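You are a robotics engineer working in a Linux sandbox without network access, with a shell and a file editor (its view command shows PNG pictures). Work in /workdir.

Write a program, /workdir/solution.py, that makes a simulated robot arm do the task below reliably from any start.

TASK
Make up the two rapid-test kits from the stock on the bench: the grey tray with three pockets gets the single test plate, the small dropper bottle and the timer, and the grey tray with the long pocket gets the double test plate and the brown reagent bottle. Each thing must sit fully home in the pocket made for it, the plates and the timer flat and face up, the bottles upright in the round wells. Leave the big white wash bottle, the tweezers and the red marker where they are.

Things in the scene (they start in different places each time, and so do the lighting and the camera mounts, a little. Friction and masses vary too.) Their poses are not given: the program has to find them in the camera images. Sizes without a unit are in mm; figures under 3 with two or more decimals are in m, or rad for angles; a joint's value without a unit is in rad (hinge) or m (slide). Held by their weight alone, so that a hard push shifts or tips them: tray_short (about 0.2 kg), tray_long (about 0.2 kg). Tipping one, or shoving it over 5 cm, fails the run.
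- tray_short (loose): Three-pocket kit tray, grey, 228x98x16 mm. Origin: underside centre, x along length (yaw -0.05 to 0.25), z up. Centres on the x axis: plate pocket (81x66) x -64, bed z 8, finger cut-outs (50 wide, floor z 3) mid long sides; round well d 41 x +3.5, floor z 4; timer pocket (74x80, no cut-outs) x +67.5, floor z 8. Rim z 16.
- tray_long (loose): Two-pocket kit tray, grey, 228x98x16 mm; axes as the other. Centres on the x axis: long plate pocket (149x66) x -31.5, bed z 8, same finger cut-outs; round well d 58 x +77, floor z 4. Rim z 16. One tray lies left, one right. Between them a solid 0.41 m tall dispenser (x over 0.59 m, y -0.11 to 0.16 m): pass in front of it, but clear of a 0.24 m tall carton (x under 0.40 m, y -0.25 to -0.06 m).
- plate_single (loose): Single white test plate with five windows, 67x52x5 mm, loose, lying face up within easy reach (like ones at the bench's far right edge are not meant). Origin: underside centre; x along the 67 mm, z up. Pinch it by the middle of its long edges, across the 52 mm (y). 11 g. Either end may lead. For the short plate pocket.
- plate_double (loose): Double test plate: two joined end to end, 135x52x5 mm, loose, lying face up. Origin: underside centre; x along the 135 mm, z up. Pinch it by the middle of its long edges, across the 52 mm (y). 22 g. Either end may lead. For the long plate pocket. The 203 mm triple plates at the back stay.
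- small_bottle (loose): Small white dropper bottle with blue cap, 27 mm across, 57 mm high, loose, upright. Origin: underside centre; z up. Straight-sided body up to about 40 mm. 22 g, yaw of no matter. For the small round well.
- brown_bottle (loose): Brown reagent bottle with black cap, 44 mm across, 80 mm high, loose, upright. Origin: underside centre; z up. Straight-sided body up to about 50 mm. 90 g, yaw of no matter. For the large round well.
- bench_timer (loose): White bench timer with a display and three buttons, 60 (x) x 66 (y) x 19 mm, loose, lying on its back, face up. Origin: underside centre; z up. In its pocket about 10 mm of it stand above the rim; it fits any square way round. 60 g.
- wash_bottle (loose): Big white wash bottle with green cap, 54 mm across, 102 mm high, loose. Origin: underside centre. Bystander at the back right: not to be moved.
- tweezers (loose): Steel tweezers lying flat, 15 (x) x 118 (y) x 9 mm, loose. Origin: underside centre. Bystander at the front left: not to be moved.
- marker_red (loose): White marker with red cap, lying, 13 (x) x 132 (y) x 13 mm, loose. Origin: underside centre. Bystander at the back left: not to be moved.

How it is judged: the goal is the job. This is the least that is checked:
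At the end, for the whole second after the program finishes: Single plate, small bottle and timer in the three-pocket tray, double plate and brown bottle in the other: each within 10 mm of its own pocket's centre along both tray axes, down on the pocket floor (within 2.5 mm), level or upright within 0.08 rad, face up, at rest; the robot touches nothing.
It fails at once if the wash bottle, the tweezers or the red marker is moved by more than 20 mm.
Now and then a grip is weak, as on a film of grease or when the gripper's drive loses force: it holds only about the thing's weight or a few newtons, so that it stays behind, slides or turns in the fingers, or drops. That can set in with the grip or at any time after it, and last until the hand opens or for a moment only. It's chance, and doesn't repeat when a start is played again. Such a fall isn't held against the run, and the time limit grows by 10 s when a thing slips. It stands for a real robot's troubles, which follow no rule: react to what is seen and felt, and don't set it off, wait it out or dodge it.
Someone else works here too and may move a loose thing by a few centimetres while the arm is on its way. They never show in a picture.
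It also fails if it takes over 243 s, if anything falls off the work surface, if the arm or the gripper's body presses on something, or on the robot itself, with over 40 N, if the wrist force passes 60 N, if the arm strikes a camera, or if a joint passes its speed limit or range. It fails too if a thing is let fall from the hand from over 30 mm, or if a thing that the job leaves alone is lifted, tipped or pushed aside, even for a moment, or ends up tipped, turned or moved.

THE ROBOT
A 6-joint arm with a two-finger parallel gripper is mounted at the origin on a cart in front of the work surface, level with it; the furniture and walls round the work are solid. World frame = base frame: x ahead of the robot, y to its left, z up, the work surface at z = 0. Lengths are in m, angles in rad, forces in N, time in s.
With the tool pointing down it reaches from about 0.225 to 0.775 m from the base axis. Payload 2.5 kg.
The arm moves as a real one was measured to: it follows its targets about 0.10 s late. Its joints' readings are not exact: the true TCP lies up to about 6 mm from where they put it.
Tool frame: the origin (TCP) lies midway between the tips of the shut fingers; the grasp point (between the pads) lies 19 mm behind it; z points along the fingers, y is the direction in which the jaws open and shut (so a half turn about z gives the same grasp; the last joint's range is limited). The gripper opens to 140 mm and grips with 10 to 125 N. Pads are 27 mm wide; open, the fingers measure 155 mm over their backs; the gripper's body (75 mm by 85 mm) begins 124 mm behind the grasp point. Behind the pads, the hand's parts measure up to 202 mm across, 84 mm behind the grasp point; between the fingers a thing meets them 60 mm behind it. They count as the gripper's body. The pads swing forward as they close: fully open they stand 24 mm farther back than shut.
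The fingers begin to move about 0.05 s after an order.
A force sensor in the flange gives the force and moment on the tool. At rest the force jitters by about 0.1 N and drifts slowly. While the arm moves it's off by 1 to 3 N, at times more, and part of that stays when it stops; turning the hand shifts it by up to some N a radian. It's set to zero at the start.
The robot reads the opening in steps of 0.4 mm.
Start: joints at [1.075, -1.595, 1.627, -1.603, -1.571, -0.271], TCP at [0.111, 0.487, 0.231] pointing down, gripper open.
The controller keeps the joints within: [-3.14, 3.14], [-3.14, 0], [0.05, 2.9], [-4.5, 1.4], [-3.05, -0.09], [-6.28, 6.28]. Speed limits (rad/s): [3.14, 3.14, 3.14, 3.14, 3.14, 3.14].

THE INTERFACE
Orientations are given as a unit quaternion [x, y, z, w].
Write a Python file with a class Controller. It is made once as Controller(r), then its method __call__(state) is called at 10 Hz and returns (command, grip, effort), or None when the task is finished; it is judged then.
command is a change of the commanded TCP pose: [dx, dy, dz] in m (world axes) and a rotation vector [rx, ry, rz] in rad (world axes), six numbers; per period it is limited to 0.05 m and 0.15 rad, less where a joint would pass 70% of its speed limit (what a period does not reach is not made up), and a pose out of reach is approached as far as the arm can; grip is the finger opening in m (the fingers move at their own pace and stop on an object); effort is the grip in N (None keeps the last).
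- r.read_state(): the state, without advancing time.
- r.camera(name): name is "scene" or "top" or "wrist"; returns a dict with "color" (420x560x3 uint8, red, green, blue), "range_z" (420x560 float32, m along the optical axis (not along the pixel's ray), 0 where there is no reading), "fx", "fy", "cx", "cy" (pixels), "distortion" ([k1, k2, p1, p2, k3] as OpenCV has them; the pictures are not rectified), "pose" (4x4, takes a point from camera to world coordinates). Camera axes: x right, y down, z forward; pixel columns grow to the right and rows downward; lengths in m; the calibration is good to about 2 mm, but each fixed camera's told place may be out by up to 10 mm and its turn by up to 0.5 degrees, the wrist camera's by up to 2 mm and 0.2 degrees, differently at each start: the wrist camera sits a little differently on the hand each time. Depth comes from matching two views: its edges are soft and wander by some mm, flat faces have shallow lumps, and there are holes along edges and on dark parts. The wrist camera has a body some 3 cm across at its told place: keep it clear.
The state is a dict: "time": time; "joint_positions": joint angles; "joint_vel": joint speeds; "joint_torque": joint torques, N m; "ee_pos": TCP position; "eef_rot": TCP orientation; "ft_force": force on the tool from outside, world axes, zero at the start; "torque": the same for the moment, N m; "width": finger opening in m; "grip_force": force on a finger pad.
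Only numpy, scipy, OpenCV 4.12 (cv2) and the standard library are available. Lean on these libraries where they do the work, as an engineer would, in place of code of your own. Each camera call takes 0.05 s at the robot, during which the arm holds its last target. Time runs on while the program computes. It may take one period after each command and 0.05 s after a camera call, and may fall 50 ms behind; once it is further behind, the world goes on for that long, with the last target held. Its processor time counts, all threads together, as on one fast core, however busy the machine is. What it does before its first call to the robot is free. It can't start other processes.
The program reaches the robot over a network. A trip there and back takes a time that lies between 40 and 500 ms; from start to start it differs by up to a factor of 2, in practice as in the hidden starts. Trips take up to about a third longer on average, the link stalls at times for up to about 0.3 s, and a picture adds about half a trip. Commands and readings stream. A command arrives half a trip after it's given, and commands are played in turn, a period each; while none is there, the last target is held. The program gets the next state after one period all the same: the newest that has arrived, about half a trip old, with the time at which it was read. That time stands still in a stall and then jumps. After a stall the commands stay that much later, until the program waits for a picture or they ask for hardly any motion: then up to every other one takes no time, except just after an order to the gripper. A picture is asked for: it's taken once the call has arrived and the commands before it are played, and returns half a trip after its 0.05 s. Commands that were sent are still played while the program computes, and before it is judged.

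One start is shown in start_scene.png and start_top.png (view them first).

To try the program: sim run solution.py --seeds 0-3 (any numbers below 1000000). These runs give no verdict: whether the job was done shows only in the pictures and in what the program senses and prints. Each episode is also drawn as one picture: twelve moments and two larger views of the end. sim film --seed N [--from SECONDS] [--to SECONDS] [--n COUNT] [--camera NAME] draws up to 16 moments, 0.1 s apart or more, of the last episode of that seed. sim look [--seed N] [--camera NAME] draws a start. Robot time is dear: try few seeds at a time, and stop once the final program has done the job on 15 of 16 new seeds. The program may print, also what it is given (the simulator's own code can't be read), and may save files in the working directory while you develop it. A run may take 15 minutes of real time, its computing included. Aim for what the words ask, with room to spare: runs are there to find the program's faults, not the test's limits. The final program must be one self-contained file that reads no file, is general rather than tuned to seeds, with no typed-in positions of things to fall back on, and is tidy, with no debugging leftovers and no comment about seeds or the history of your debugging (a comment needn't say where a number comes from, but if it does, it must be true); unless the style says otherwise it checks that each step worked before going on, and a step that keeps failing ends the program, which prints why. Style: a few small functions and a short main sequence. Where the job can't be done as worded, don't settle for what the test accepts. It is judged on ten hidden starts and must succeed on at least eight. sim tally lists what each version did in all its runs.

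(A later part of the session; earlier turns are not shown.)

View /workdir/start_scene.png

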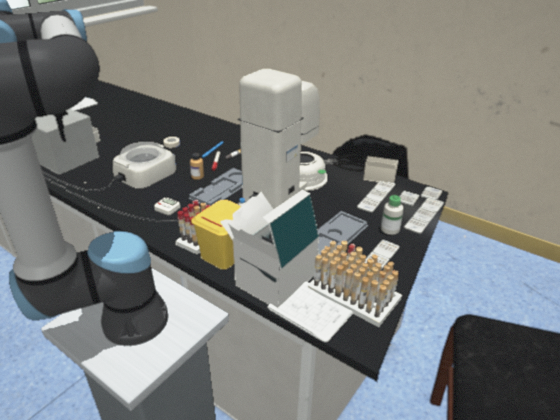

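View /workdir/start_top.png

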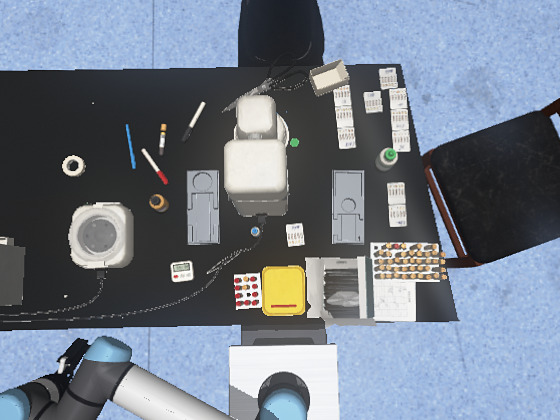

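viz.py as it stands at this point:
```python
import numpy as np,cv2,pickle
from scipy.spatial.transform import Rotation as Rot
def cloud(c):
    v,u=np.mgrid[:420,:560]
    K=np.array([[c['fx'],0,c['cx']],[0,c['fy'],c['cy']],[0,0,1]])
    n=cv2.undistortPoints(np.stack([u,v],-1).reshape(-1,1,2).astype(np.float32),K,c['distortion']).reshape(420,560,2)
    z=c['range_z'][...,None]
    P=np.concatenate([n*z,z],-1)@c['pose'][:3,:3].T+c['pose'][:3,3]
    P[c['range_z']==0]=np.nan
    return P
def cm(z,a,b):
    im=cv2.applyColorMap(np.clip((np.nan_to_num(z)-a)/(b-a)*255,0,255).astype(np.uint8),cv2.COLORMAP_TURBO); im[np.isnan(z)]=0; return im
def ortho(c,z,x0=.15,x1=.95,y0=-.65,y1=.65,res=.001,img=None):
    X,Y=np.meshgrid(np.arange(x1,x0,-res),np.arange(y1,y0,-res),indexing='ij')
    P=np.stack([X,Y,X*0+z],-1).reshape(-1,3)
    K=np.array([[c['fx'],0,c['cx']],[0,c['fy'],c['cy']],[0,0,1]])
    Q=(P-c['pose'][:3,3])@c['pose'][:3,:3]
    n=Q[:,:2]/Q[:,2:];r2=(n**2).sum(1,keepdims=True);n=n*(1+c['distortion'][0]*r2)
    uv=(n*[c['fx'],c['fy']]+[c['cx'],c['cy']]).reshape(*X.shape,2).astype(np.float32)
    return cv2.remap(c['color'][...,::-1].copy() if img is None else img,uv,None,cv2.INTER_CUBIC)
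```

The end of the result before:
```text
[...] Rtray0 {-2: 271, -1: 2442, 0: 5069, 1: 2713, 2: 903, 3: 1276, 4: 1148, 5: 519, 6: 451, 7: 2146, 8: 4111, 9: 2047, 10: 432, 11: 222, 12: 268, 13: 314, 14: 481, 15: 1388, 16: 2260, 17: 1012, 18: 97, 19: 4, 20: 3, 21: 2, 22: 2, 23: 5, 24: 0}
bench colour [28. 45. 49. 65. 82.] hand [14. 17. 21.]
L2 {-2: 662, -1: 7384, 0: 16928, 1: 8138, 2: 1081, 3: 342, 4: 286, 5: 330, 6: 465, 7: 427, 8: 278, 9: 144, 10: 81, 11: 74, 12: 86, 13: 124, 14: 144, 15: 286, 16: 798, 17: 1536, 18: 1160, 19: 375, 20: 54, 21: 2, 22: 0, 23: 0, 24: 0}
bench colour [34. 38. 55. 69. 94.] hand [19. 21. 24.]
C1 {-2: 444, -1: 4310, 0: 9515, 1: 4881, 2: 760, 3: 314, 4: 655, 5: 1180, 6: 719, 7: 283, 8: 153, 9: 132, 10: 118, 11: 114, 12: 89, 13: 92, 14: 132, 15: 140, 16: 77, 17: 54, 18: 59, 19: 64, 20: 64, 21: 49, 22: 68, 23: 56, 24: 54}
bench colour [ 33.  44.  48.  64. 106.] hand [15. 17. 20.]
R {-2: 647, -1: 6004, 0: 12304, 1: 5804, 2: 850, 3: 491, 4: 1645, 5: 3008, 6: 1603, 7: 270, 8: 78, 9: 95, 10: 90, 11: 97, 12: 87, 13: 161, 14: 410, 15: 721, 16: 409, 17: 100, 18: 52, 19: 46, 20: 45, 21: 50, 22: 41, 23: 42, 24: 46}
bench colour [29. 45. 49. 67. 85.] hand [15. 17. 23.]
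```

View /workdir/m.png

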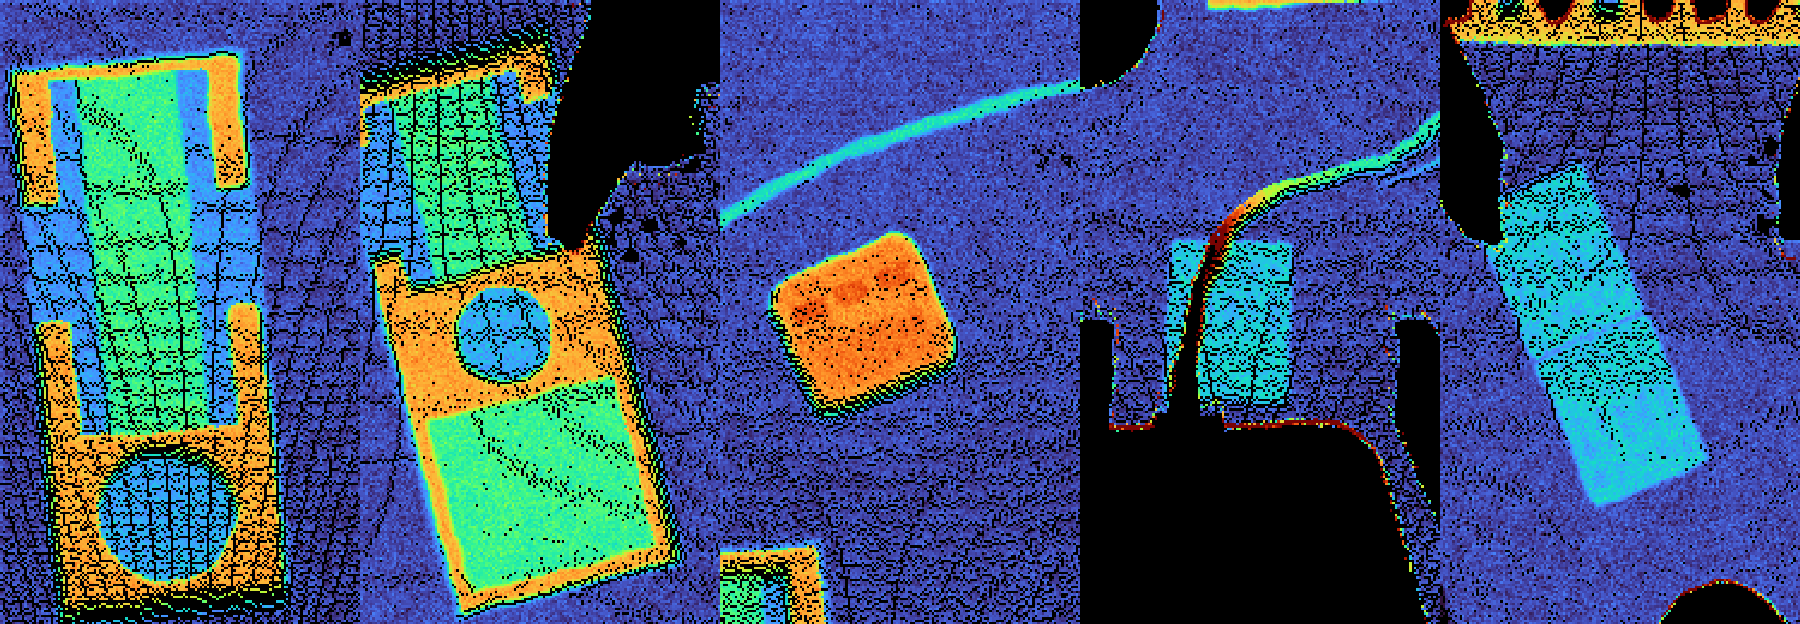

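```bash
cd /workdir; cat > solution.py <<'E'
"""Make up the two rapid-test kits.

Each wrist picture becomes a height map over the bench. Trays and things are found by
fitting height templates to it; the same maps say where the hand and the arm may go.

A hand pose is [x, y, z, heading, lean]: the heading points from the tool axis to the wrist
camera, and the hand leans that way about its jaw axis. The pose of a thing is
[x, y, z, yaw], with z the height of its underside over the bench. Units: m, rad, N.
"""
import itertools
from collections import namedtuple

import cv2
import numpy as np
from scipy import ndimage, sparse
from scipy.sparse.csgraph import dijkstra
from scipy.spatial.transform import Rotation

# pocket, floor: its place in the tray; tip: how far up the thing the fingertips end;
# turns: the ways round it can be gripped and fits; top: (radii, heights) of its upper face
# as the camera sees it.
Thing = namedtuple("Thing", "name size tray pocket floor tip turns top")
ROUND = 24
THINGS = (
    Thing("brown bottle", (.044, .044), "long", .077, .004, .026, ROUND,
          ((0, .012, .014, .022), (.090, .086, .069, .063))),
    Thing("small bottle", (.027, .027), "short", .0035, .004, .018, ROUND,
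          ((0, .007, .009, .0135), (.066, .062, .050, .045))),
    Thing("double plate", (.135, .052), "long", -.0315, .008, .0006, 2, ((0,), (.005,))),
    Thing("timer", (.060, .066), "short", .0675, .008, .0095, 4, ((0,), (.0172,))),
    Thing("single plate", (.067, .052), "short", -.064, .008, .0006, 2, ((0,), (.005,))),
)
TRAYS = ("short", "long")
TRAY_SIZE, RIM = (.228, .098), .016
DISPENSER = (.59, .90, -.11, .16, .41)       # x0, x1, y0, y1, height, from the task
CARTON = (.10, .40, -.25, -.06, .24)
SURVEY = ((.42, .33, .28), (.42, .06, .28), (.43, -.10, .30), (.45, -.30, .28))
STOCK_AREA = ((.49, .02), (.21, .46))        # centre and half size of what is in easy reach

CELL, ORIGIN, GRID = .002, np.array([.10, -.66]), (400, 680)
TALL = .10                                   # nothing of the job stands higher
EFFORT = 20
CARRY = .030                                 # things travel low, so that a drop is harmless
CRUISE = .115                                # the empty hand travels over the bottles
LEANS = np.array([0, .1, -.1, .17, -.17, .24, -.24, .3, -.3, .36, -.36])
MAX_TRIES = 4


class Failure(Exception):
    """The job cannot go on."""


class Retry(Exception):
    """This attempt at a thing has failed."""


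# ---------------------------------------------------------------- geometry

def wrap(angle):
    return (angle + np.pi) % (2 * np.pi) - np.pi


def turned(xy, angle):
    c, s = np.cos(angle), np.sin(angle)
    return np.asarray(xy) @ np.array([[c, s], [-s, c]])


def orientation(pose):
    return Rotation.from_euler("xyz", [np.pi, pose[4], pose[3]])


def swing(width):
    """How far the fingertips stand behind the TCP: they ride on 100 mm links."""
    return .0999 - np.sqrt(.01 - (width / 2 - .0049) ** 2)


def lookup(grid, x, y):
    """Values of a map, of whatever resolution, at world coordinates."""
    rows, cols = grid.shape
    scale = rows / (GRID[0] * CELL)
    i = np.clip(((x - ORIGIN[0]) * scale).astype(np.int32), 0, rows - 1)
    j = np.clip(((y - ORIGIN[1]) * scale).astype(np.int32), 0, cols - 1)
    return grid.take(i * cols + j)


CENTRES = (np.moveaxis(np.indices(GRID), 0, -1) + .5) * CELL + ORIGIN


def footprint(pose, size, grow):
    """Mask of the map cells under a rectangle."""
    corners = (np.array(size) / 2 + grow) * [[1, 1], [1, -1], [-1, -1], [-1, 1]]
    cells = (turned(corners, pose[3]) + pose[:2] - ORIGIN) / CELL
    return cv2.fillConvexPoly(np.zeros(GRID, np.uint8), cells[:, ::-1].astype(np.int32), 1) > 0


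# ---------------------------------------------------------------- seeing

Template = namedtuple("Template", "points heights inside tolerance")
Fit = namedtuple("Fit", "pose slope misfit")


def tray_heights(tray, points):
    """Height of an empty tray at points of its own frame."""
    u, v = points[..., 0], points[..., 1]
    heights = np.full(u.shape, RIM)
    for thing in (t for t in THINGS if t.tray == tray):
        along, across = abs(u - thing.pocket), abs(v)
        length, width = np.add(thing.size, .014) / 2
        if thing.turns == ROUND:
            heights[np.hypot(along, across) < length] = thing.floor
            continue
        pocket = (along < length) & (across < width)
        heights[pocket] = thing.floor
        if thing.turns == 2:
            heights[(pocket | (along < .025)) & (across > .021)] = .003
    return np.where((abs(points) < np.divide(TRAY_SIZE, 2)).all(-1), heights, 0)


def scatter(size):
    return np.random.default_rng(0).uniform(-1, 1, (3000, 2)) * (np.divide(size, 2) + .007)


def tray_template(tray):
    points = scatter(TRAY_SIZE)
    return Template(points, tray_heights(tray, points), np.ones(len(points), bool), .005)


def thing_template(thing):
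    """The upper face, and round it a band that must not be level with its edge."""
    points = scatter(thing.size)
    radius = np.hypot(*points.T)
    half = np.divide(thing.size, 2)
    inside = radius < half[0] if thing.turns == ROUND else (abs(points) < half).all(1)
    tolerance = .007 if thing.turns == ROUND else .004
    return Template(points, np.interp(radius, *thing.top), inside, tolerance)


TEMPLATES = {**{t: tray_template(t) for t in TRAYS}, **{t: thing_template(t) for t in THINGS}}


def world_points(shot, hand, width):
    """Points of a wrist picture and their brightness, less the hand and the depth edges."""
    depth = cv2.medianBlur(shot["range_z"], 5)
    camera = np.array([[shot["fx"], 0, shot["cx"]], [0, shot["fy"], shot["cy"]], [0, 0, 1]])
    rays, _ = cv2.initInverseRectificationMap(camera, shot["distortion"], None, np.eye(3),
                                              depth.shape[::-1], cv2.CV_32FC2)
    points = cv2.transform(np.dstack([rays * depth[..., None], depth]), shot["pose"][:3])
    x, y, z = np.moveaxis((points - hand[:3]) @ orientation(hand).as_matrix(), -1, 0)
    own = (abs(x) < .04) & (abs(y) < width / 2 + .07) & (z < .004 - swing(width))
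    own &= (depth > 0) & ((abs(y) > width / 2 - .002) | (z < -.075))
    step = cv2.morphologyEx(depth, cv2.MORPH_GRADIENT, np.ones((3, 3), np.uint8))
    keep = (depth > 0) & (step < .03 * depth)
    keep &= cv2.dilate(own.astype(np.uint8), np.ones((7, 7), np.uint8)) == 0
    return points[keep], shot["color"][..., 1][keep]


def bench_plane(points, brightness):
    """Coefficients of z = a x + b y + c for the dark bench top."""
    points = points[(abs(points[:, 2]) < .015) & (brightness < 100)][::20]
    if len(points) < 200:
        raise Failure("the wrist camera does not see the bench")
    basis = np.c_[points[:, :2], np.ones(len(points))]
    plane = np.array([0, 0, np.median(points[:, 2])])
    for band in (.004, .002, .0015, .001):
        near = abs(points[:, 2] - basis @ plane) < band
        plane = np.linalg.lstsq(basis[near], points[near, 2], rcond=None)[0]
    return plane


def height_map(points, plane):
    """The greatest height over the bench seen in each cell; NaN where nothing is seen."""
    heights = points[:, 2] - points[:, :2] @ plane[:2] - plane[2]
    cells = np.floor((points[:, :2] - ORIGIN) / CELL).astype(int)
    on_map = ((cells >= 0) & (cells < GRID)).all(1)
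    grid = np.full(GRID[0] * GRID[1], -np.inf)
    np.maximum.at(grid, cells[on_map] @ (GRID[1], 1), heights[on_map])
    return np.where(np.isinf(grid), np.nan, grid).reshape(GRID).astype(np.float32)


def residuals(grid, template, places, yaw, which):
    """Seen less expected heights of some template points, a row for each place."""
    u, v = turned(template.points[which], yaw).T
    return lookup(grid, places[:, :1] + u, places[:, 1:2] + v) - template.heights[which]


def misfits(template, errors, count):
    """0 for a point that agrees with the template, 1 for one that doesn't, NaN if unseen."""
    off = np.minimum(abs(errors) / template.tolerance, 1)
    return np.where(template.inside[:count], off, 1 - off)


def underside_heights(grid, template, places, levels):
    """Those places where the middle of the template may lie between levels, and its z there."""
    if levels[0] == levels[1]:
        return places, np.full(len(places), levels[0])
    radius = np.hypot(*template.points.T)
    middle = np.flatnonzero(radius < .5 * radius[~template.inside].min())[:15]
    z = np.sort(residuals(grid, template, places, 0, middle))
    z = z[np.arange(len(z)), np.isfinite(z).sum(1) // 2]
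    possible = (z > levels[0] - .003) & (z < levels[1] + .003)
    return places[possible], z[possible]


def match(grid, template, guess, reach, turn, levels):
    """Best fit within reach and turn of a guess, coarse to fine; None if nothing fits."""
    pose, reach = np.array(guess, float), np.broadcast_to(reach, 2)
    radius = template.points[:, 0].max()
    for step, count in ((max(.004, radius / 20), 200), (.002, 1000), (.0007, 3000)):
        axes = [np.arange(-(n := np.ceil(r / step)), n + 1) * step for r in reach]
        places = pose[:2] + np.stack(np.meshgrid(*axes), -1).reshape(-1, 2)
        places, z = underside_heights(grid, template, places, levels)
        if not len(places):
            return None
        yaws = pose[3] + np.linspace(-turn, turn, 2 * int(np.ceil(turn * radius / step)) + 1)
        costs = [np.nan_to_num(misfits(template, residuals(grid, template, places, yaw, slice(count))
                                       - z[:, None], count), nan=.45).mean(1) for yaw in yaws]
        i, j = np.unravel_index(np.argmin(costs), np.shape(costs))
        pose = np.r_[places[j], z[j], yaws[i]]
        reach, turn = (step, step), min(turn, step / radius)
    return judge(grid, template, pose)


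def judge(grid, template, pose):
    """Refine height and slope at a pose; None unless enough is seen and most of it agrees."""
    errors = residuals(grid, template, pose[None, :2], pose[3], slice(None))[0] - pose[2]
    basis = np.c_[template.points, np.ones(len(errors))]
    plane = np.zeros(3)
    for band in (2, 1, .5):
        near = template.inside & (abs(errors - basis @ plane) < band * template.tolerance)
        if near.sum() < .15 * template.inside.sum():
            return None
        plane = np.linalg.lstsq(basis[near], errors[near], rcond=None)[0]
    off = misfits(template, errors - basis @ plane, len(errors))
    misfit = np.nanmean(off)
    if misfit > .42:
        return None
    return Fit(pose + [0, 0, plane[2], 0], np.hypot(*plane[:2]), np.nan_to_num(off, nan=.45).mean())


def without_trays(grid, trays):
    """The map with the trays' own surfaces flattened, so that only their contents show."""
    grid = grid.copy()
    for tray, pose in trays.items():
        under = footprint(pose, TRAY_SIZE, 0)
        expected = tray_heights(tray, turned(CENTRES[under] - pose[:2], -pose[3]))
        grid[under] = np.where(abs(grid[under] - expected) < .002, 0, grid[under])
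    return grid


def find_tray(grid, tray, guess, reach, turn):
    low = np.where(grid > RIM + .004, np.nan, grid)
    return match(low, TEMPLATES[tray], np.r_[guess[:2], 0, guess[3]], reach, turn, (0, 0))


def find_thing(grid, thing, guess, reach, levels):
    turn = 0 if thing.turns == ROUND else np.pi / 2
    return match(grid, TEMPLATES[thing], guess, reach, turn, levels)


def find_all(grid):
    """Fits of both trays and all five things in a map of the whole bench."""
    centre, reach = STOCK_AREA
    anywhere, fits = np.r_[centre, 0, .1], {}
    for tray in TRAYS:
        fits[tray] = find_tray(grid, tray, anywhere + [.06, 0, 0, 0], (.10, .36), .25)
        if not fits[tray]:
            raise Failure(f"the {tray} tray is not to be seen")
    grid = without_trays(grid, {tray: fits[tray].pose for tray in TRAYS})
    areas = [(anywhere, reach, (0, .001))]
    areas += [(fits[tray].pose, (.13, .08), (0, RIM)) for tray in TRAYS]
    for thing in THINGS:
        found = [fit for area in areas if (fit := find_thing(grid, thing, *area))]
        if not found:
            raise Failure(f"the {thing.name} is not to be seen the right way up")
        fits[thing] = min(found, key=lambda fit: fit.misfit)
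        grid[footprint(fits[thing].pose, thing.size, .002)] = np.nan
    return fits


def pocket_pose(thing, tray):
    return np.r_[tray[:2] + turned([thing.pocket, 0], tray[3]), thing.floor, tray[3]]


def is_home(thing, fit, tray):
    offset = fit.pose - pocket_pose(thing, tray)
    level = thing.turns == ROUND or fit.slope < .06
    return level and abs(turned(offset[:2], -tray[3])).max() < .009 and abs(offset[2]) < .003


# ---------------------------------------------------------------- keeping clear

def obstacle_map(grid):
    """The seen heights, with the dispenser and the carton made whole."""
    ground = np.maximum(np.nan_to_num(grid), 0)
    x, y = np.moveaxis(CENTRES, -1, 0)
    front = (ground > .14) & (x > .48) & (y > DISPENSER[2]) & (y < DISPENSER[3])
    ground[np.maximum.accumulate(front, 0)] = DISPENSER[4]
    for x0, x1, y0, y1, height in (DISPENSER, CARTON):
        box = (x > x0) & (x < x1) & (y > y0) & (y < y1)
        ground[box] = np.maximum(ground[box], height)
    return ground


def hand_discs(width):
    """The hand as discs: tool x, tool y, distance behind the TCP, radius, half thickness."""
    pad, tip = width / 2 + .004, swing(width)
    discs = [(0, 0, back, .042, .02) for back in np.arange(.163, .35, .03)]
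    discs += [(.079, -.007, .225, .018, .02), (.055, 0, .235, .018, .02)]
    for side in (1, -1):
        discs += [(0, side * pad, tip, .004, 0), (0, side * (pad + .012), tip + .08, .018, .015),
                  (0, side * (pad / 2 + .033), .125, .018, .02), (0, side * .052, .165, .018, .02)]
        for edge in (1, -1):
            discs += [(edge * .0135, side * pad, tip, .004, 0),
                      (edge * .0135, side * (pad + .004), tip + .045, .004, .02),
                      (edge * .022, side * .027, .16, .018, .02)]
    return discs


def robot_discs(poses, width, load):
    """Discs of hand, wrist, forearm and load: x, y, underside relative to the TCP, radius."""
    x, y, _, heading, lean = poses.T
    ahead = np.array([np.cos(heading), np.sin(heading), 0 * x])
    across = np.array([ahead[1], -ahead[0], 0 * x])
    up = np.array([[0], [0], [1]])
    tcp = np.array([x, y, 0 * x])
    axis, forward = np.sin(lean) * ahead + np.cos(lean) * up, np.cos(lean) * ahead - np.sin(lean) * up
    for u, v, back, radius, half in hand_discs(width):
        p = tcp + u * forward + v * across + back * axis
        yield p[0], p[1], p[2] - half, radius
    for u, v, z in load:
        p = tcp + u * ahead + v * across
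        yield p[0], p[1], z, .004
    wrist = tcp + .344 * axis                            # link lengths of a UR5e
    pan = np.arctan2(wrist[1], wrist[0]) - np.arcsin(.133 / np.hypot(*wrist[:2]))
    outward, left = (np.array([np.cos(a), np.sin(a), 0 * a]) for a in (pan, pan + np.pi / 2))
    link = np.cross(left, axis, axis=0)
    knuckle = wrist - .1 * link / np.linalg.norm(link, axis=0)
    for inward, right in ((-.05, 0), (0, 0), (0, .05), (0, .1), (0, .145), (.05, .126), (.1, .126)):
        p = knuckle - inward * outward - right * left
        yield p[0], p[1], p[2] - .055, .042


def obstacles_met(ground, poses, width, margin, load=()):
    """For each disc: the height of what lies under it, and its own underside over the TCP."""
    coarse, grown = cv2.dilate(ground, np.ones((2, 2), np.uint8))[1::2, 1::2], {}
    for x, y, underside, radius in robot_discs(poses, width, load):
        if radius not in grown:
            size = 2 * round((radius + margin) / (2 * CELL) - .5) + 1
            grown[radius] = cv2.dilate(coarse, cv2.getStructuringElement(cv2.MORPH_ELLIPSE, (size, size)))
        yield lookup(grown[radius], x, y), underside


def lowest_z(ground, poses, width, margin, load=()):
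    """The least TCP height over the bench at which nothing is touched."""
    return np.max([top - underside for top, underside
                   in obstacles_met(ground, poses, width, margin, load)], 0)


def crowding(ground, poses, width):
    """Cost of standing at poses: grows as things come near, tall ones above all."""
    cost = 0
    for margin, weight in ((.002, 3), (.007, 1), (.012, .4), (.018, .1)):
        for top, underside in obstacles_met(ground, poses, width, margin):
            intrusion = np.clip((top - underside - poses[:, 2] - .003) / .004, 0, 1)
            cost = cost + weight * intrusion * np.where(top > TALL, 5, .5)
    return cost


def hand_poses(thing, pose):
    """Hand poses that hold the thing at a pose, by heading and by lean."""
    heading, lean = np.meshgrid(pose[3] + np.arange(thing.turns) * 2 * np.pi / thing.turns,
                                LEANS, indexing="ij")
    back = .015 * np.tan(lean)                           # keeps the pads' contact central
    z = pose[2] + thing.tip + .0135 * abs(np.sin(lean)) - swing(min(thing.size)) * np.cos(lean)
    return np.stack([pose[0] - back * np.cos(heading), pose[1] - back * np.sin(heading),
                     z, heading, lean], -1)


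def span(thing):
    """The most that comes between the pads."""
    return thing.size[1]


def near_heading(heading, current):
    """The same heading, as near the current one as the last joint allows."""
    heading = current + wrap(heading - current)
    return heading - 2 * np.pi * ((heading > 4.9) * 1 - (heading < -4.4))


def choose_grasp(ground, thing, source, target, hand):
    """Hand poses for picking and for placing with one lean, and what the placing adds in cost."""
    picks, places = hand_poses(thing, source), hand_poses(thing, target)
    shape = picks.shape[:2]
    picks[..., 3] = near_heading(picks[..., 3], hand[3])
    at_pick = crowding(ground, picks.reshape(-1, 5), span(thing) + .018).reshape(shape)
    above_tray = np.where(ground > RIM + .005, ground, 0)
    at_place = crowding(above_tray, places.reshape(-1, 5), span(thing) + .012).reshape(shape)
    effort = 3 * abs(LEANS) + .3 * abs(picks[..., 3] - hand[3]) + .5 * abs(LEANS - hand[4])
    headings = near_heading(places[None, ..., 3], picks[:, None, :, 3])
    cost = (at_pick + effort)[:, None] + at_place + .3 * abs(headings - picks[:, None, :, 3])
    i, j, k = np.unravel_index(np.argmin(cost), cost.shape)
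    places[j, k, 3] = headings[i, j, k]
    return picks[i, k], places[j, k], at_pick[i, k] + at_place[j, k] - at_pick.min()


def cheapest_route(places, costs, heights, first, last):
    """Flat indices of the cheapest way through a three-dimensional lattice."""
    index = np.arange(len(places)).reshape(costs.shape)
    pairs = []
    for move in itertools.product((-1, 0, 1), repeat=3):
        if move > (0, 0, 0):
            ends = [tuple(slice(max(0, s * m), n + min(0, s * m)) for m, n in zip(move, index.shape))
                    for s in (1, -1)]
            pairs.append([index[end].ravel() for end in ends])
    a, b = np.hstack(pairs)
    weights = np.linalg.norm(places[a] - places[b], axis=1) * (costs.take(a) + costs.take(b)) / 2
    graph = sparse.csr_matrix((weights + abs(heights[a] - heights[b]), (a, b)), (len(places),) * 2)
    _, previous = dijkstra(graph, False, last, return_predecessors=True)
    route = [first]
    while route[-1] != last:
        route.append(previous[route[-1]])
    return route


def plan_path(ground, start, goal, width, load):
    """Poses from above start to above goal, heights over the bench; low if there is a load."""
    scale = np.array([1, 1, .06])
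    ends = np.array([start, goal])[:, [0, 1, 3]] * scale

    def poses_at(places):
        gone, left = (np.linalg.norm(places - end, axis=1) for end in ends)
        poses = start + (gone / (gone + left + 1e-9))[:, None] * (goal - start)
        poses[:, [0, 1, 3]] = places / scale
        return poses, np.minimum(gone, left)

    step = .012 if len(load) else .02
    low, high = ends.min(0) - .06, ends.max(0) + .06
    low[0] = max(.28, min(low[0], .38))
    axes = [np.arange(a, b, step) for a, b in zip(low, high)]
    lattice = np.stack(np.meshgrid(*axes, indexing="ij"), -1)
    places = lattice.reshape(-1, 3)
    poses, _ = poses_at(places)
    needed = np.maximum(lowest_z(ground, poses, width, .018, load), poses[:, 2] if len(load) else CRUISE)
    costs = 1 + (30 if len(load) else 4) * needed + 100 * (needed > .33)
    costs += 100 * (np.hypot(*places[:, :2].T) > .73)
    first, last = (np.argmin(np.linalg.norm(places - end, axis=1)) for end in ends)
    route = cheapest_route(places, costs.reshape(lattice.shape[:3]), needed, first, last)
    places = ndimage.zoom(np.vstack([ends[0], places[route[1:-1]], ends[1]]), (4, 1), order=1)
    places = np.vstack([ends[0], ndimage.gaussian_filter1d(places, 4, 0, mode="nearest"), ends[1]])

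    poses, from_end = poses_at(places)
    needed = lowest_z(ground, poses, width, .010, load) + .012
    if len(load):                                        # the ends are clear: the thing fits there
        needed = np.where(from_end < .02, lowest_z(ground, poses, width, .002), needed)
    else:
        needed = np.maximum(needed, np.minimum(CRUISE, poses[:, 2] + from_end))
    needed = np.maximum(needed, poses[:, 2])
    way = np.r_[0, np.cumsum(np.linalg.norm(np.diff(places, axis=0), axis=1))]
    poses[:, 2] = (needed - 1.5 * np.maximum(abs(way[:, None] - way) - .008, 0)).max(1)
    return poses


def free_spot(ground, pose):
    """A pose on the roomiest bare patch of bench near a pose."""
    room = ndimage.distance_transform_edt(ground < .004) * CELL
    headroom = ndimage.distance_transform_edt(ground < .13) * CELL
    score = np.minimum(room, .06) + .5 * np.minimum(headroom, .16)
    score -= .03 * np.linalg.norm(CENTRES - pose[:2], axis=-1)
    score[(abs(CENTRES - STOCK_AREA[0]) > np.subtract(STOCK_AREA[1], .05)).any(-1)] = -1
    return np.r_[CENTRES[np.unravel_index(np.argmax(score), GRID)], 0, 0]


# ---------------------------------------------------------------- moving

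class Arm:
    """Motion steps. Each is a generator of the commands for successive periods."""

    def __init__(self, state):
        self.state = state
        self.rotation = Rotation.from_quat(state["eef_rot"])
        x_axis = self.rotation.as_matrix()[:, 0]
        self.pose = np.r_[state["ee_pos"], np.arctan2(x_axis[1], x_axis[0]), 0]
        self.grip = self.width = state["width"]
        self.holding = False

    def step(self, pose):
        rotation = orientation(pose)
        command = np.r_[pose[:3] - self.pose[:3], (rotation * self.rotation.inv()).as_rotvec()]
        self.pose, self.rotation = np.array(pose), rotation
        yield command, self.grip, EFFORT
        if self.holding and abs(self.state["width"] - self.width) > .004:
            raise Retry("it slipped from the fingers")

    def wait(self, periods, until=lambda: False):
        for _ in range(periods):
            if until():
                return True
            yield from self.step(self.pose)
        return until()

    def follow(self, poses, speed):
        poses = np.vstack([self.pose, poses])
        moves = np.diff(poses, axis=0)
        seconds = np.maximum(np.linalg.norm(moves[:, :3], axis=1) / speed,
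                             np.hypot(moves[:, 3] / 1.2, moves[:, 4] / .7))
        clock = np.r_[0, np.cumsum(seconds + 1e-9)]
        periods, ramp = int(np.ceil(clock[-1] * 10)), 2 + round(speed * 8)
        for t in np.cumsum(np.convolve(np.ones(periods), np.ones(ramp))) * clock[-1] / (periods * ramp):
            yield from self.step(np.array([np.interp(t, clock, column) for column in poses.T]))

    def move_z(self, z, speed=.12):
        if abs(z - self.pose[2]) > 1e-4:
            yield from self.follow(np.r_[self.pose[:2], z, self.pose[3:]], speed)

    def settle(self):
        """Wait until the readings show the arm at its target."""
        def there():
            return np.linalg.norm(self.state["ee_pos"] - self.pose[:3]) < .0006
        if not (yield from self.wait(25, there)):
            raise Failure("the arm does not reach its target")

    def feel_down(self, lowest):
        """Creep down to a contact, never more than 1 mm ahead of the readings."""
        yield from self.settle()
        unloaded = self.state["ft_force"][2]
        for _ in range(200):
            z = self.state["ee_pos"][2]
            if self.state["ft_force"][2] - unloaded > 3:
                yield from self.move_z(z + .0002)
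                return True
            if z < lowest:
                break
            below = min(self.pose[2], max(self.pose[2] - .0004, z - .001))
            yield from self.step(np.r_[self.pose[:2], below, self.pose[3:]])
        return False

    def open(self, width):
        self.holding = False
        self.grip = self.width = width
        if not (yield from self.wait(30, lambda: abs(self.state["width"] - width) < .002)):
            raise Failure("the fingers do not move")

    def close(self, least, most):
        """Close gently; True if the fingers hold something of the expected width firmly."""
        while self.grip > least - .008:
            self.grip -= .005
            yield from self.step(self.pose)
        self.grip = 0
        firm = yield from self.wait(16, lambda: self.state["grip_force"] > .7 * EFFORT)
        yield from self.wait(2)
        self.width = self.state["width"]
        self.holding = firm and least - .005 < self.width < most + .004
        return self.holding


# ---------------------------------------------------------------- the job

class Controller:
    def __init__(self, r):
        self.robot = r
        self.arm = Arm(r.read_state())
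        self.fits = {}                                   # where trays and things were last seen
        self.ground = np.zeros(GRID, np.float32)         # heights of obstacles
        self.level = 0.                                  # z of the bench under the hand
        self.touch_offset = None                         # felt less seen height of the bench
        self.steps = self.main()

    def __call__(self, state):
        self.arm.state = state
        try:
            return next(self.steps, None)
        except Failure as reason:
            print(f"Stopped at {state['time']:.0f} s: {reason}.")
            return None

    def picture(self):
        """Height map of what the wrist camera sees now."""
        yield from self.arm.wait(3)
        hand = self.arm.pose
        points, brightness = world_points(self.robot.camera("wrist"), hand, self.arm.width)
        plane = bench_plane(points, brightness)
        self.level = plane @ np.r_[hand[:2], 1]
        return height_map(points, plane)

    def survey(self):
        """Map the bench from above and find everything on it."""
        arm, maps = self.arm, []
        views = [np.r_[view, np.pi, 0] for view in SURVEY[::1 if arm.pose[1] > 0 else -1]]
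        arm.grip = arm.width = .14
        if self.fits:
            yield from self.travel(views[0])
        for view in views:
            yield from arm.follow(view, .3)
            maps.append((yield from self.picture()))
        grid = np.fmax.reduce(maps)
        self.ground = obstacle_map(grid)
        self.fits = find_all(grid)

    def look(self):
        """Refresh the obstacles and the trays near the hand; return the map and the trays seen."""
        grid = yield from self.picture()
        loose = np.isfinite(grid) & (self.ground < TALL)
        self.ground[loose] = np.maximum(grid[loose], 0)
        seen = []
        for tray in TRAYS:
            pose = self.fits[tray].pose
            near = np.linalg.norm(pose[:2] - self.arm.pose[:2]) < .17
            if near and (fit := find_tray(grid, tray, pose, .055, .25)):
                self.fits[tray] = fit
                seen.append(tray)
        return without_trays(grid, {tray: self.fits[tray].pose for tray in TRAYS}), seen

    def forget(self, thing, pose):
        """Take the thing being handled out of the obstacles."""
        self.ground[footprint(pose, thing.size, .005) & (self.ground < TALL + pose[2])] = 0

    def travel(self, goal, load=()):
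        """Go round and over the obstacles to a pose whose z counts from the bench."""
        arm, up = self.arm, np.array([0, 0, self.level, 0, 0])
        path = plan_path(self.ground, arm.pose - up, goal, arm.width, load) + up
        speed = .16 if len(load) else .3
        yield from arm.move_z(path[0, 2], speed)
        yield from arm.follow(path, speed)
        yield from arm.move_z(goal[2] + self.level, speed)

    def home(self, thing):
        return is_home(thing, self.fits[thing], self.fits[thing.tray].pose)

    def spot(self, thing, reach=.06):
        """Find a thing near where it was, if need be from higher up."""
        for retry in (False, True):
            if retry:
                yield from self.travel(np.r_[self.arm.pose[:2], .16, self.arm.pose[3:]])
                yield from self.arm.open(.14)
            grid, _ = yield from self.look()
            if fit := find_thing(grid, thing, self.fits[thing].pose, reach * (1 + retry), (0, RIM)):
                self.fits[thing] = fit
                return
        del self.fits[thing]
        raise Retry("it is not where it was")

    def plan_grasp(self, thing):
        """Pick pose, place pose and target: the pocket, or a free spot if no grasp suits both."""
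        source = self.fits[thing].pose
        self.forget(thing, source)
        target = pocket_pose(thing, self.fits[thing.tray].pose)
        pick, place, awkward = choose_grasp(self.ground, thing, source, target, self.arm.pose)
        if awkward > 8:
            spot = free_spot(self.ground, (source + target) / 2)
            by_spot = choose_grasp(self.ground, thing, source, spot, self.arm.pose)
            if by_spot[2] < awkward - 4:
                return *by_spot[:2], spot
        return pick, place, target

    def approach(self, thing):
        """Hover over the thing until a picture from there confirms the grasp."""
        arm = self.arm
        pick, place, target = self.plan_grasp(thing)
        for _ in range(4):
            arm.grip = arm.width = span(thing) + .035
            height = self.fits[thing].pose[2] + max(thing.top[1][0] + .015, .04)
            yield from self.travel(np.r_[pick[:2], height, pick[3:]])
            yield from self.spot(thing)
            pick, place, target = self.plan_grasp(thing)
            if (abs(pick - arm.pose) < [.012, .012, .12, .15, .08]).all():
                return pick, place, target
        raise Retry("it does not stay put")

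    def grasp(self, thing, pick):
        """Go down round the thing and close; for flat things the fingertips first feel the bench."""
        arm = self.arm
        arm.grip = arm.width = span(thing) + .018
        yield from arm.follow(np.r_[pick[:2], arm.pose[2], pick[3:]], .08)
        z = pick[2] + self.level
        if thing.turns != ROUND:
            rise = thing.tip + (swing(arm.width) - swing(min(thing.size))) * np.cos(pick[4])
            known = self.touch_offset is not None
            expected = z - rise + (self.touch_offset if known else 0)
            yield from arm.move_z(expected + (.002 if known else .004), .08)
            if (yield from arm.feel_down(expected - (.002 if known else .005))):
                if arm.pose[2] > expected + .0035:
                    raise Retry("the fingers landed on something")
                self.touch_offset = arm.pose[2] - (z - rise)
                z = arm.pose[2] + rise
            else:
                z = expected + rise
        yield from arm.move_z(z, .1)
        if not (yield from arm.close(min(thing.size) if thing.turns == 4 else span(thing), span(thing))):
            raise Retry("the grip is not firm")

    def in_hand(self, thing, grid, hang):
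        """Pose of the held thing, expected hang below the TCP."""
        hand = self.arm.pose
        z = hand[2] - self.level - hang
        guess = np.r_[hand[:2], z, self.held_yaw + hand[3]]
        fit = match(grid, TEMPLATES[thing], guess, .016, 0, (z - .012, z + .003))
        self.forget(thing, guess)
        if not fit or (thing.turns != ROUND and fit.slope > .1):
            raise Retry("it has turned or slid in the fingers")
        return fit.pose

    def carry(self, thing, pick, place):
        """Lift the thing, see that it has come along, and take it over to the place pose."""
        arm, source = self.arm, self.fits[thing].pose
        self.hang, self.held_yaw = pick[2] - source[2], source[3] - pick[3]
        yield from arm.move_z(self.level + self.hang + max(CARRY, source[2] + .018), .08)
        grid, _ = yield from self.look()
        held = self.in_hand(thing, grid, self.hang)
        self.hang = arm.pose[2] - self.level - held[2]
        outline = np.stack(np.meshgrid(np.linspace(-.5, .5, 3 + int(thing.size[0] / .03)) * thing.size[0],
                                       np.linspace(-.5, .5, 3) * thing.size[1]), -1).reshape(-1, 2)
        outline = turned(turned(outline, held[3]) + held[:2] - arm.pose[:2], -arm.pose[3]) * [1, -1]
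        load = np.c_[outline, np.full(len(outline), -self.hang)]
        yield from self.travel(np.r_[place[:2], CARRY + self.hang, place[3:]], load)

    def line_up(self, thing, target):
        """Bring the held thing over its target, measuring both in the same picture."""
        arm = self.arm
        for _ in range(4):
            grid, seen = yield from self.look()
            held = self.in_hand(thing, grid, self.hang)
            self.hang = arm.pose[2] - self.level - held[2]
            if not target[2]:
                return
            if thing.tray not in seen:
                raise Retry("its tray is not where it was")
            error = pocket_pose(thing, self.fits[thing.tray].pose) - held
            turn = 0 if thing.turns == ROUND else wrap(error[3] * thing.turns) / thing.turns
            yield from arm.follow(arm.pose + [error[0], error[1], 0, turn, 0], .08)
            if np.hypot(*error[:2]) < .008:
                return
        raise Retry("it cannot be lined up with its pocket")

    def put_down(self, thing, support):
        """Lower the thing until it is felt to stand, let go and rise clear of it."""
        arm = self.arm
        expected = self.level + support + self.hang
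        yield from arm.move_z(expected + .0025, .05)
        yield from arm.feel_down(expected - .003)
        yield from self.withdraw(thing)

    def withdraw(self, thing):
        arm = self.arm
        yield from arm.open(max(arm.width, arm.state["width"], span(thing)) + .012)
        yield from arm.move_z(max(arm.pose[2], self.level + max(thing.top[1][0] + .02, .05)))
        arm.grip = arm.width = span(thing) + .035
        self.fits[thing] = Fit(np.r_[arm.pose[:2], 0, arm.pose[3]], 0, 1)

    def recover(self, thing):
        """After a failed attempt: set down what is still in the hand, and find the thing again."""
        arm = self.arm
        arm.holding = False
        yield from arm.settle()
        if arm.grip == 0 and arm.state["width"] > .004:
            yield from arm.feel_down(self.level)
        yield from self.withdraw(thing)
        yield from self.spot(thing, .12)

    def deliver(self, thing):
        """One attempt at moving a thing, ending with a look at where it lies."""
        pick, place, target = yield from self.approach(thing)
        try:
            yield from self.grasp(thing, pick)
            yield from self.carry(thing, pick, place)
            yield from self.line_up(thing, target)
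            yield from self.put_down(thing, target[2])
        except Retry as reason:
            print(f"{self.arm.state['time']:.0f} s: trouble with the {thing.name}: {reason}.")
            yield from self.recover(thing)
        else:
            yield from self.spot(thing, .03)

    def next_thing(self):
        """Bottles first, as they are in the way of a low carry; then whatever is nearest."""
        waiting = [thing for thing in THINGS if not self.home(thing)]
        bottles = [thing for thing in waiting if thing.turns == ROUND]
        y = 0 if bottles else self.arm.pose[1]
        return min(bottles or waiting, key=lambda t: abs(self.fits[t].pose[1] - y), default=None)

    def main(self):
        tries = dict.fromkeys(THINGS, 0)
        yield from self.survey()
        while thing := self.next_thing():
            tries[thing] += 1
            if tries[thing] > MAX_TRIES:
                raise Failure(f"the {thing.name} is not home after {MAX_TRIES} tries")
            try:
                yield from self.deliver(thing)
            except Retry as reason:
                print(f"{self.arm.state['time']:.0f} s: lost the {thing.name}: {reason}.")
                yield from self.survey()
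            else:
                if not self.next_thing():
                    yield from self.survey()
        print(f"Both kits are complete after {self.arm.state['time']:.0f} s.")
E
cat > off.py <<'E'
from solution import *
import solution as S, pickle, time
from viz import cm
np.set_printoptions(precision=4,suppress=True,linewidth=200)
D,log=pickle.load(open('d/p1.pkl','rb'))
W={d[0]:d for d in D if d[1]=='wrist'}
def hm(n):
    _,_,c,p,w=W[n];t=time.process_time();P,b=world_points(c,p,w);g=height_map(P,bench_plane(P,b));return g
t=time.process_time()
G=np.fmax.reduce([hm(n) for n in ('Lhigh','C1high','Chigh','Rhigh')]);print(time.process_time()-t)
t=time.process_time();F=find_all(G);print(time.process_time()-t)
for k,f in F.items(): print(getattr(k,'name',k),f)
gr=obstacle_map(G)
trays={k:F[k].pose for k in TRAYS}
for n in ('Ltray','L1','L2','bench','C1','C2','Rtray','Rtray0','R'):
    g=hm(n)
    for k in F:
        if np.linalg.norm(F[k].pose[:2]-W[n][3][:2])<.17:
            t=time.process_time()
            f=find_tray(g,k,F[k].pose,.055,.25) if k in TRAYS else find_thing(without_trays(g,trays),k,F[k].pose,.06,(0,RIM))
            print(n,getattr(k,'name',k),None if not f else ((f.pose-F[k].pose)*1000,round(f.slope,3),round(f.misfit,2)),'%.2f'%(time.process_time()-t))
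cv2.imwrite('m.png',cv2.resize(np.vstack([cm(G,-.005,.1)[::-1,::-1],cm(gr,-.005,.3)[::-1,::-1]]),None,fx=2,fy=2,interpolation=0))
pickle.dump((gr,{getattr(k,'name',k):f.pose for k,f in F.items()}),open('d/gr.pkl','wb'))
E
python3 off.py
```

View /workdir/m.png

```text
0.26560838
1.0273570500000002
short Fit(pose=array([ 0.56  , -0.2018,  0.0002,  0.2625]), slope=np.float64(0.0027303521553597022), misfit=np.float64(0.2349721452313547))
long Fit(pose=array([0.5608, 0.2451, 0.0002, 0.104 ]), slope=np.float64(0.0026383168041460565), misfit=np.float64(0.2358658725176286))
brown bottle Fit(pose=array([0.5593, 0.3653, 0.001 , 0.1   ]), slope=np.float64(0.0908074878574238), misfit=np.float64(0.20442051926821894))
small bottle Fit(pose=array([ 0.4707, -0.0427, -0.0001,  0.1   ]), slope=np.float64(0.18624425622071342), misfit=np.float64(0.16171116357798312))
double plate Fit(pose=array([ 0.57  , -0.3747,  0.    ,  0.3963]), slope=np.float64(0.005943621363807368), misfit=np.float64(0.10655877761357795))
timer Fit(pose=array([0.3506, 0.3   , 0.0003, 0.4322]), slope=np.float64(0.004902190168243995), misfit=np.float64(0.13573806515522518))
single plate Fit(pose=array([0.488 , 0.0807, 0.0001, 0.4921]), slope=np.float64(0.048532934125810986), misfit=np.float64(0.3140611976787722))
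Ltray long (array([  1.449 ,  -2.7   ,  -0.0604, -11.0211]), np.float64(0.001), np.float64(0.16)) 0.03
Ltray brown bottle (array([ 4.    , -2.7   , -0.2159,  0.    ]), np.float64(0.058), np.float64(0.23)) 0.01
L1 long (array([  3.449 ,  -4.049 ,  -0.0545, -16.5317]), np.float64(0.001), np.float64(0.22)) 0.03
L1 brown bottle (array([ 6.    , -2.7   , -0.2116,  0.    ]), np.float64(0.03), np.float64(0.23)) 0.01
L2 timer (array([  6.7   ,  -0.7   ,  -0.0821, -21.4273]), np.float64(0.005), np.float64(0.15)) 0.03
bench long (array([  2.749 ,  -3.3   ,  -0.273 , -19.4894]), np.float64(0.004), np.float64(0.34)) 0.03
bench brown bottle None 0.00
bench timer (array([  2.6   ,  -4.    ,  -0.0453, -36.042 ]), np.float64(0.003), np.float64(0.14)) 0.03
C1 small bottle (array([ 2.    , -0.7   , -0.0263,  0.    ]), np.float64(0.114), np.float64(0.22)) 0.01
C1 single plate (array([   1.4   ,   -8.7   ,    0.0764, -491.4809]), np.float64(0.005), np.float64(0.22)) 0.03
C2 small bottle (array([ 1.3   , -0.7   ,  0.1794,  0.    ]), np.float64(0.036), np.float64(0.2)) 0.01
C2 single plate (array([  -1.3   ,   -8.    ,    0.0542, -556.7284]), np.float64(0.009), np.float64(0.24)) 0.03
Rtray short (array([-2.6   , -2.    , -0.075 , -5.5106]), np.float64(0.001), np.float64(0.17)) 0.03
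Rtray double plate (array([-3.3   , -1.3   , -0.097 , 17.9001]), np.float64(0.002), np.float64(0.13)) 0.07
Rtray0 short (array([-3.349 ,  0.7   , -0.0679, -6.9894]), np.float64(0.0), np.float64(0.17)) 0.03
Rtray0 double plate (array([-2.6   ,  2.    , -0.0562, 17.9001]), np.float64(0.001), np.float64(0.09)) 0.06
R short (array([ -5.349 ,   1.3   ,  -0.0661, -13.9789]), np.float64(0.002), np.float64(0.21)) 0.03
R double plate (array([-6.   ,  2.   ,  0.046,  8.95 ]), np.float64(0.002), np.float64(0.1)) 0.06
```

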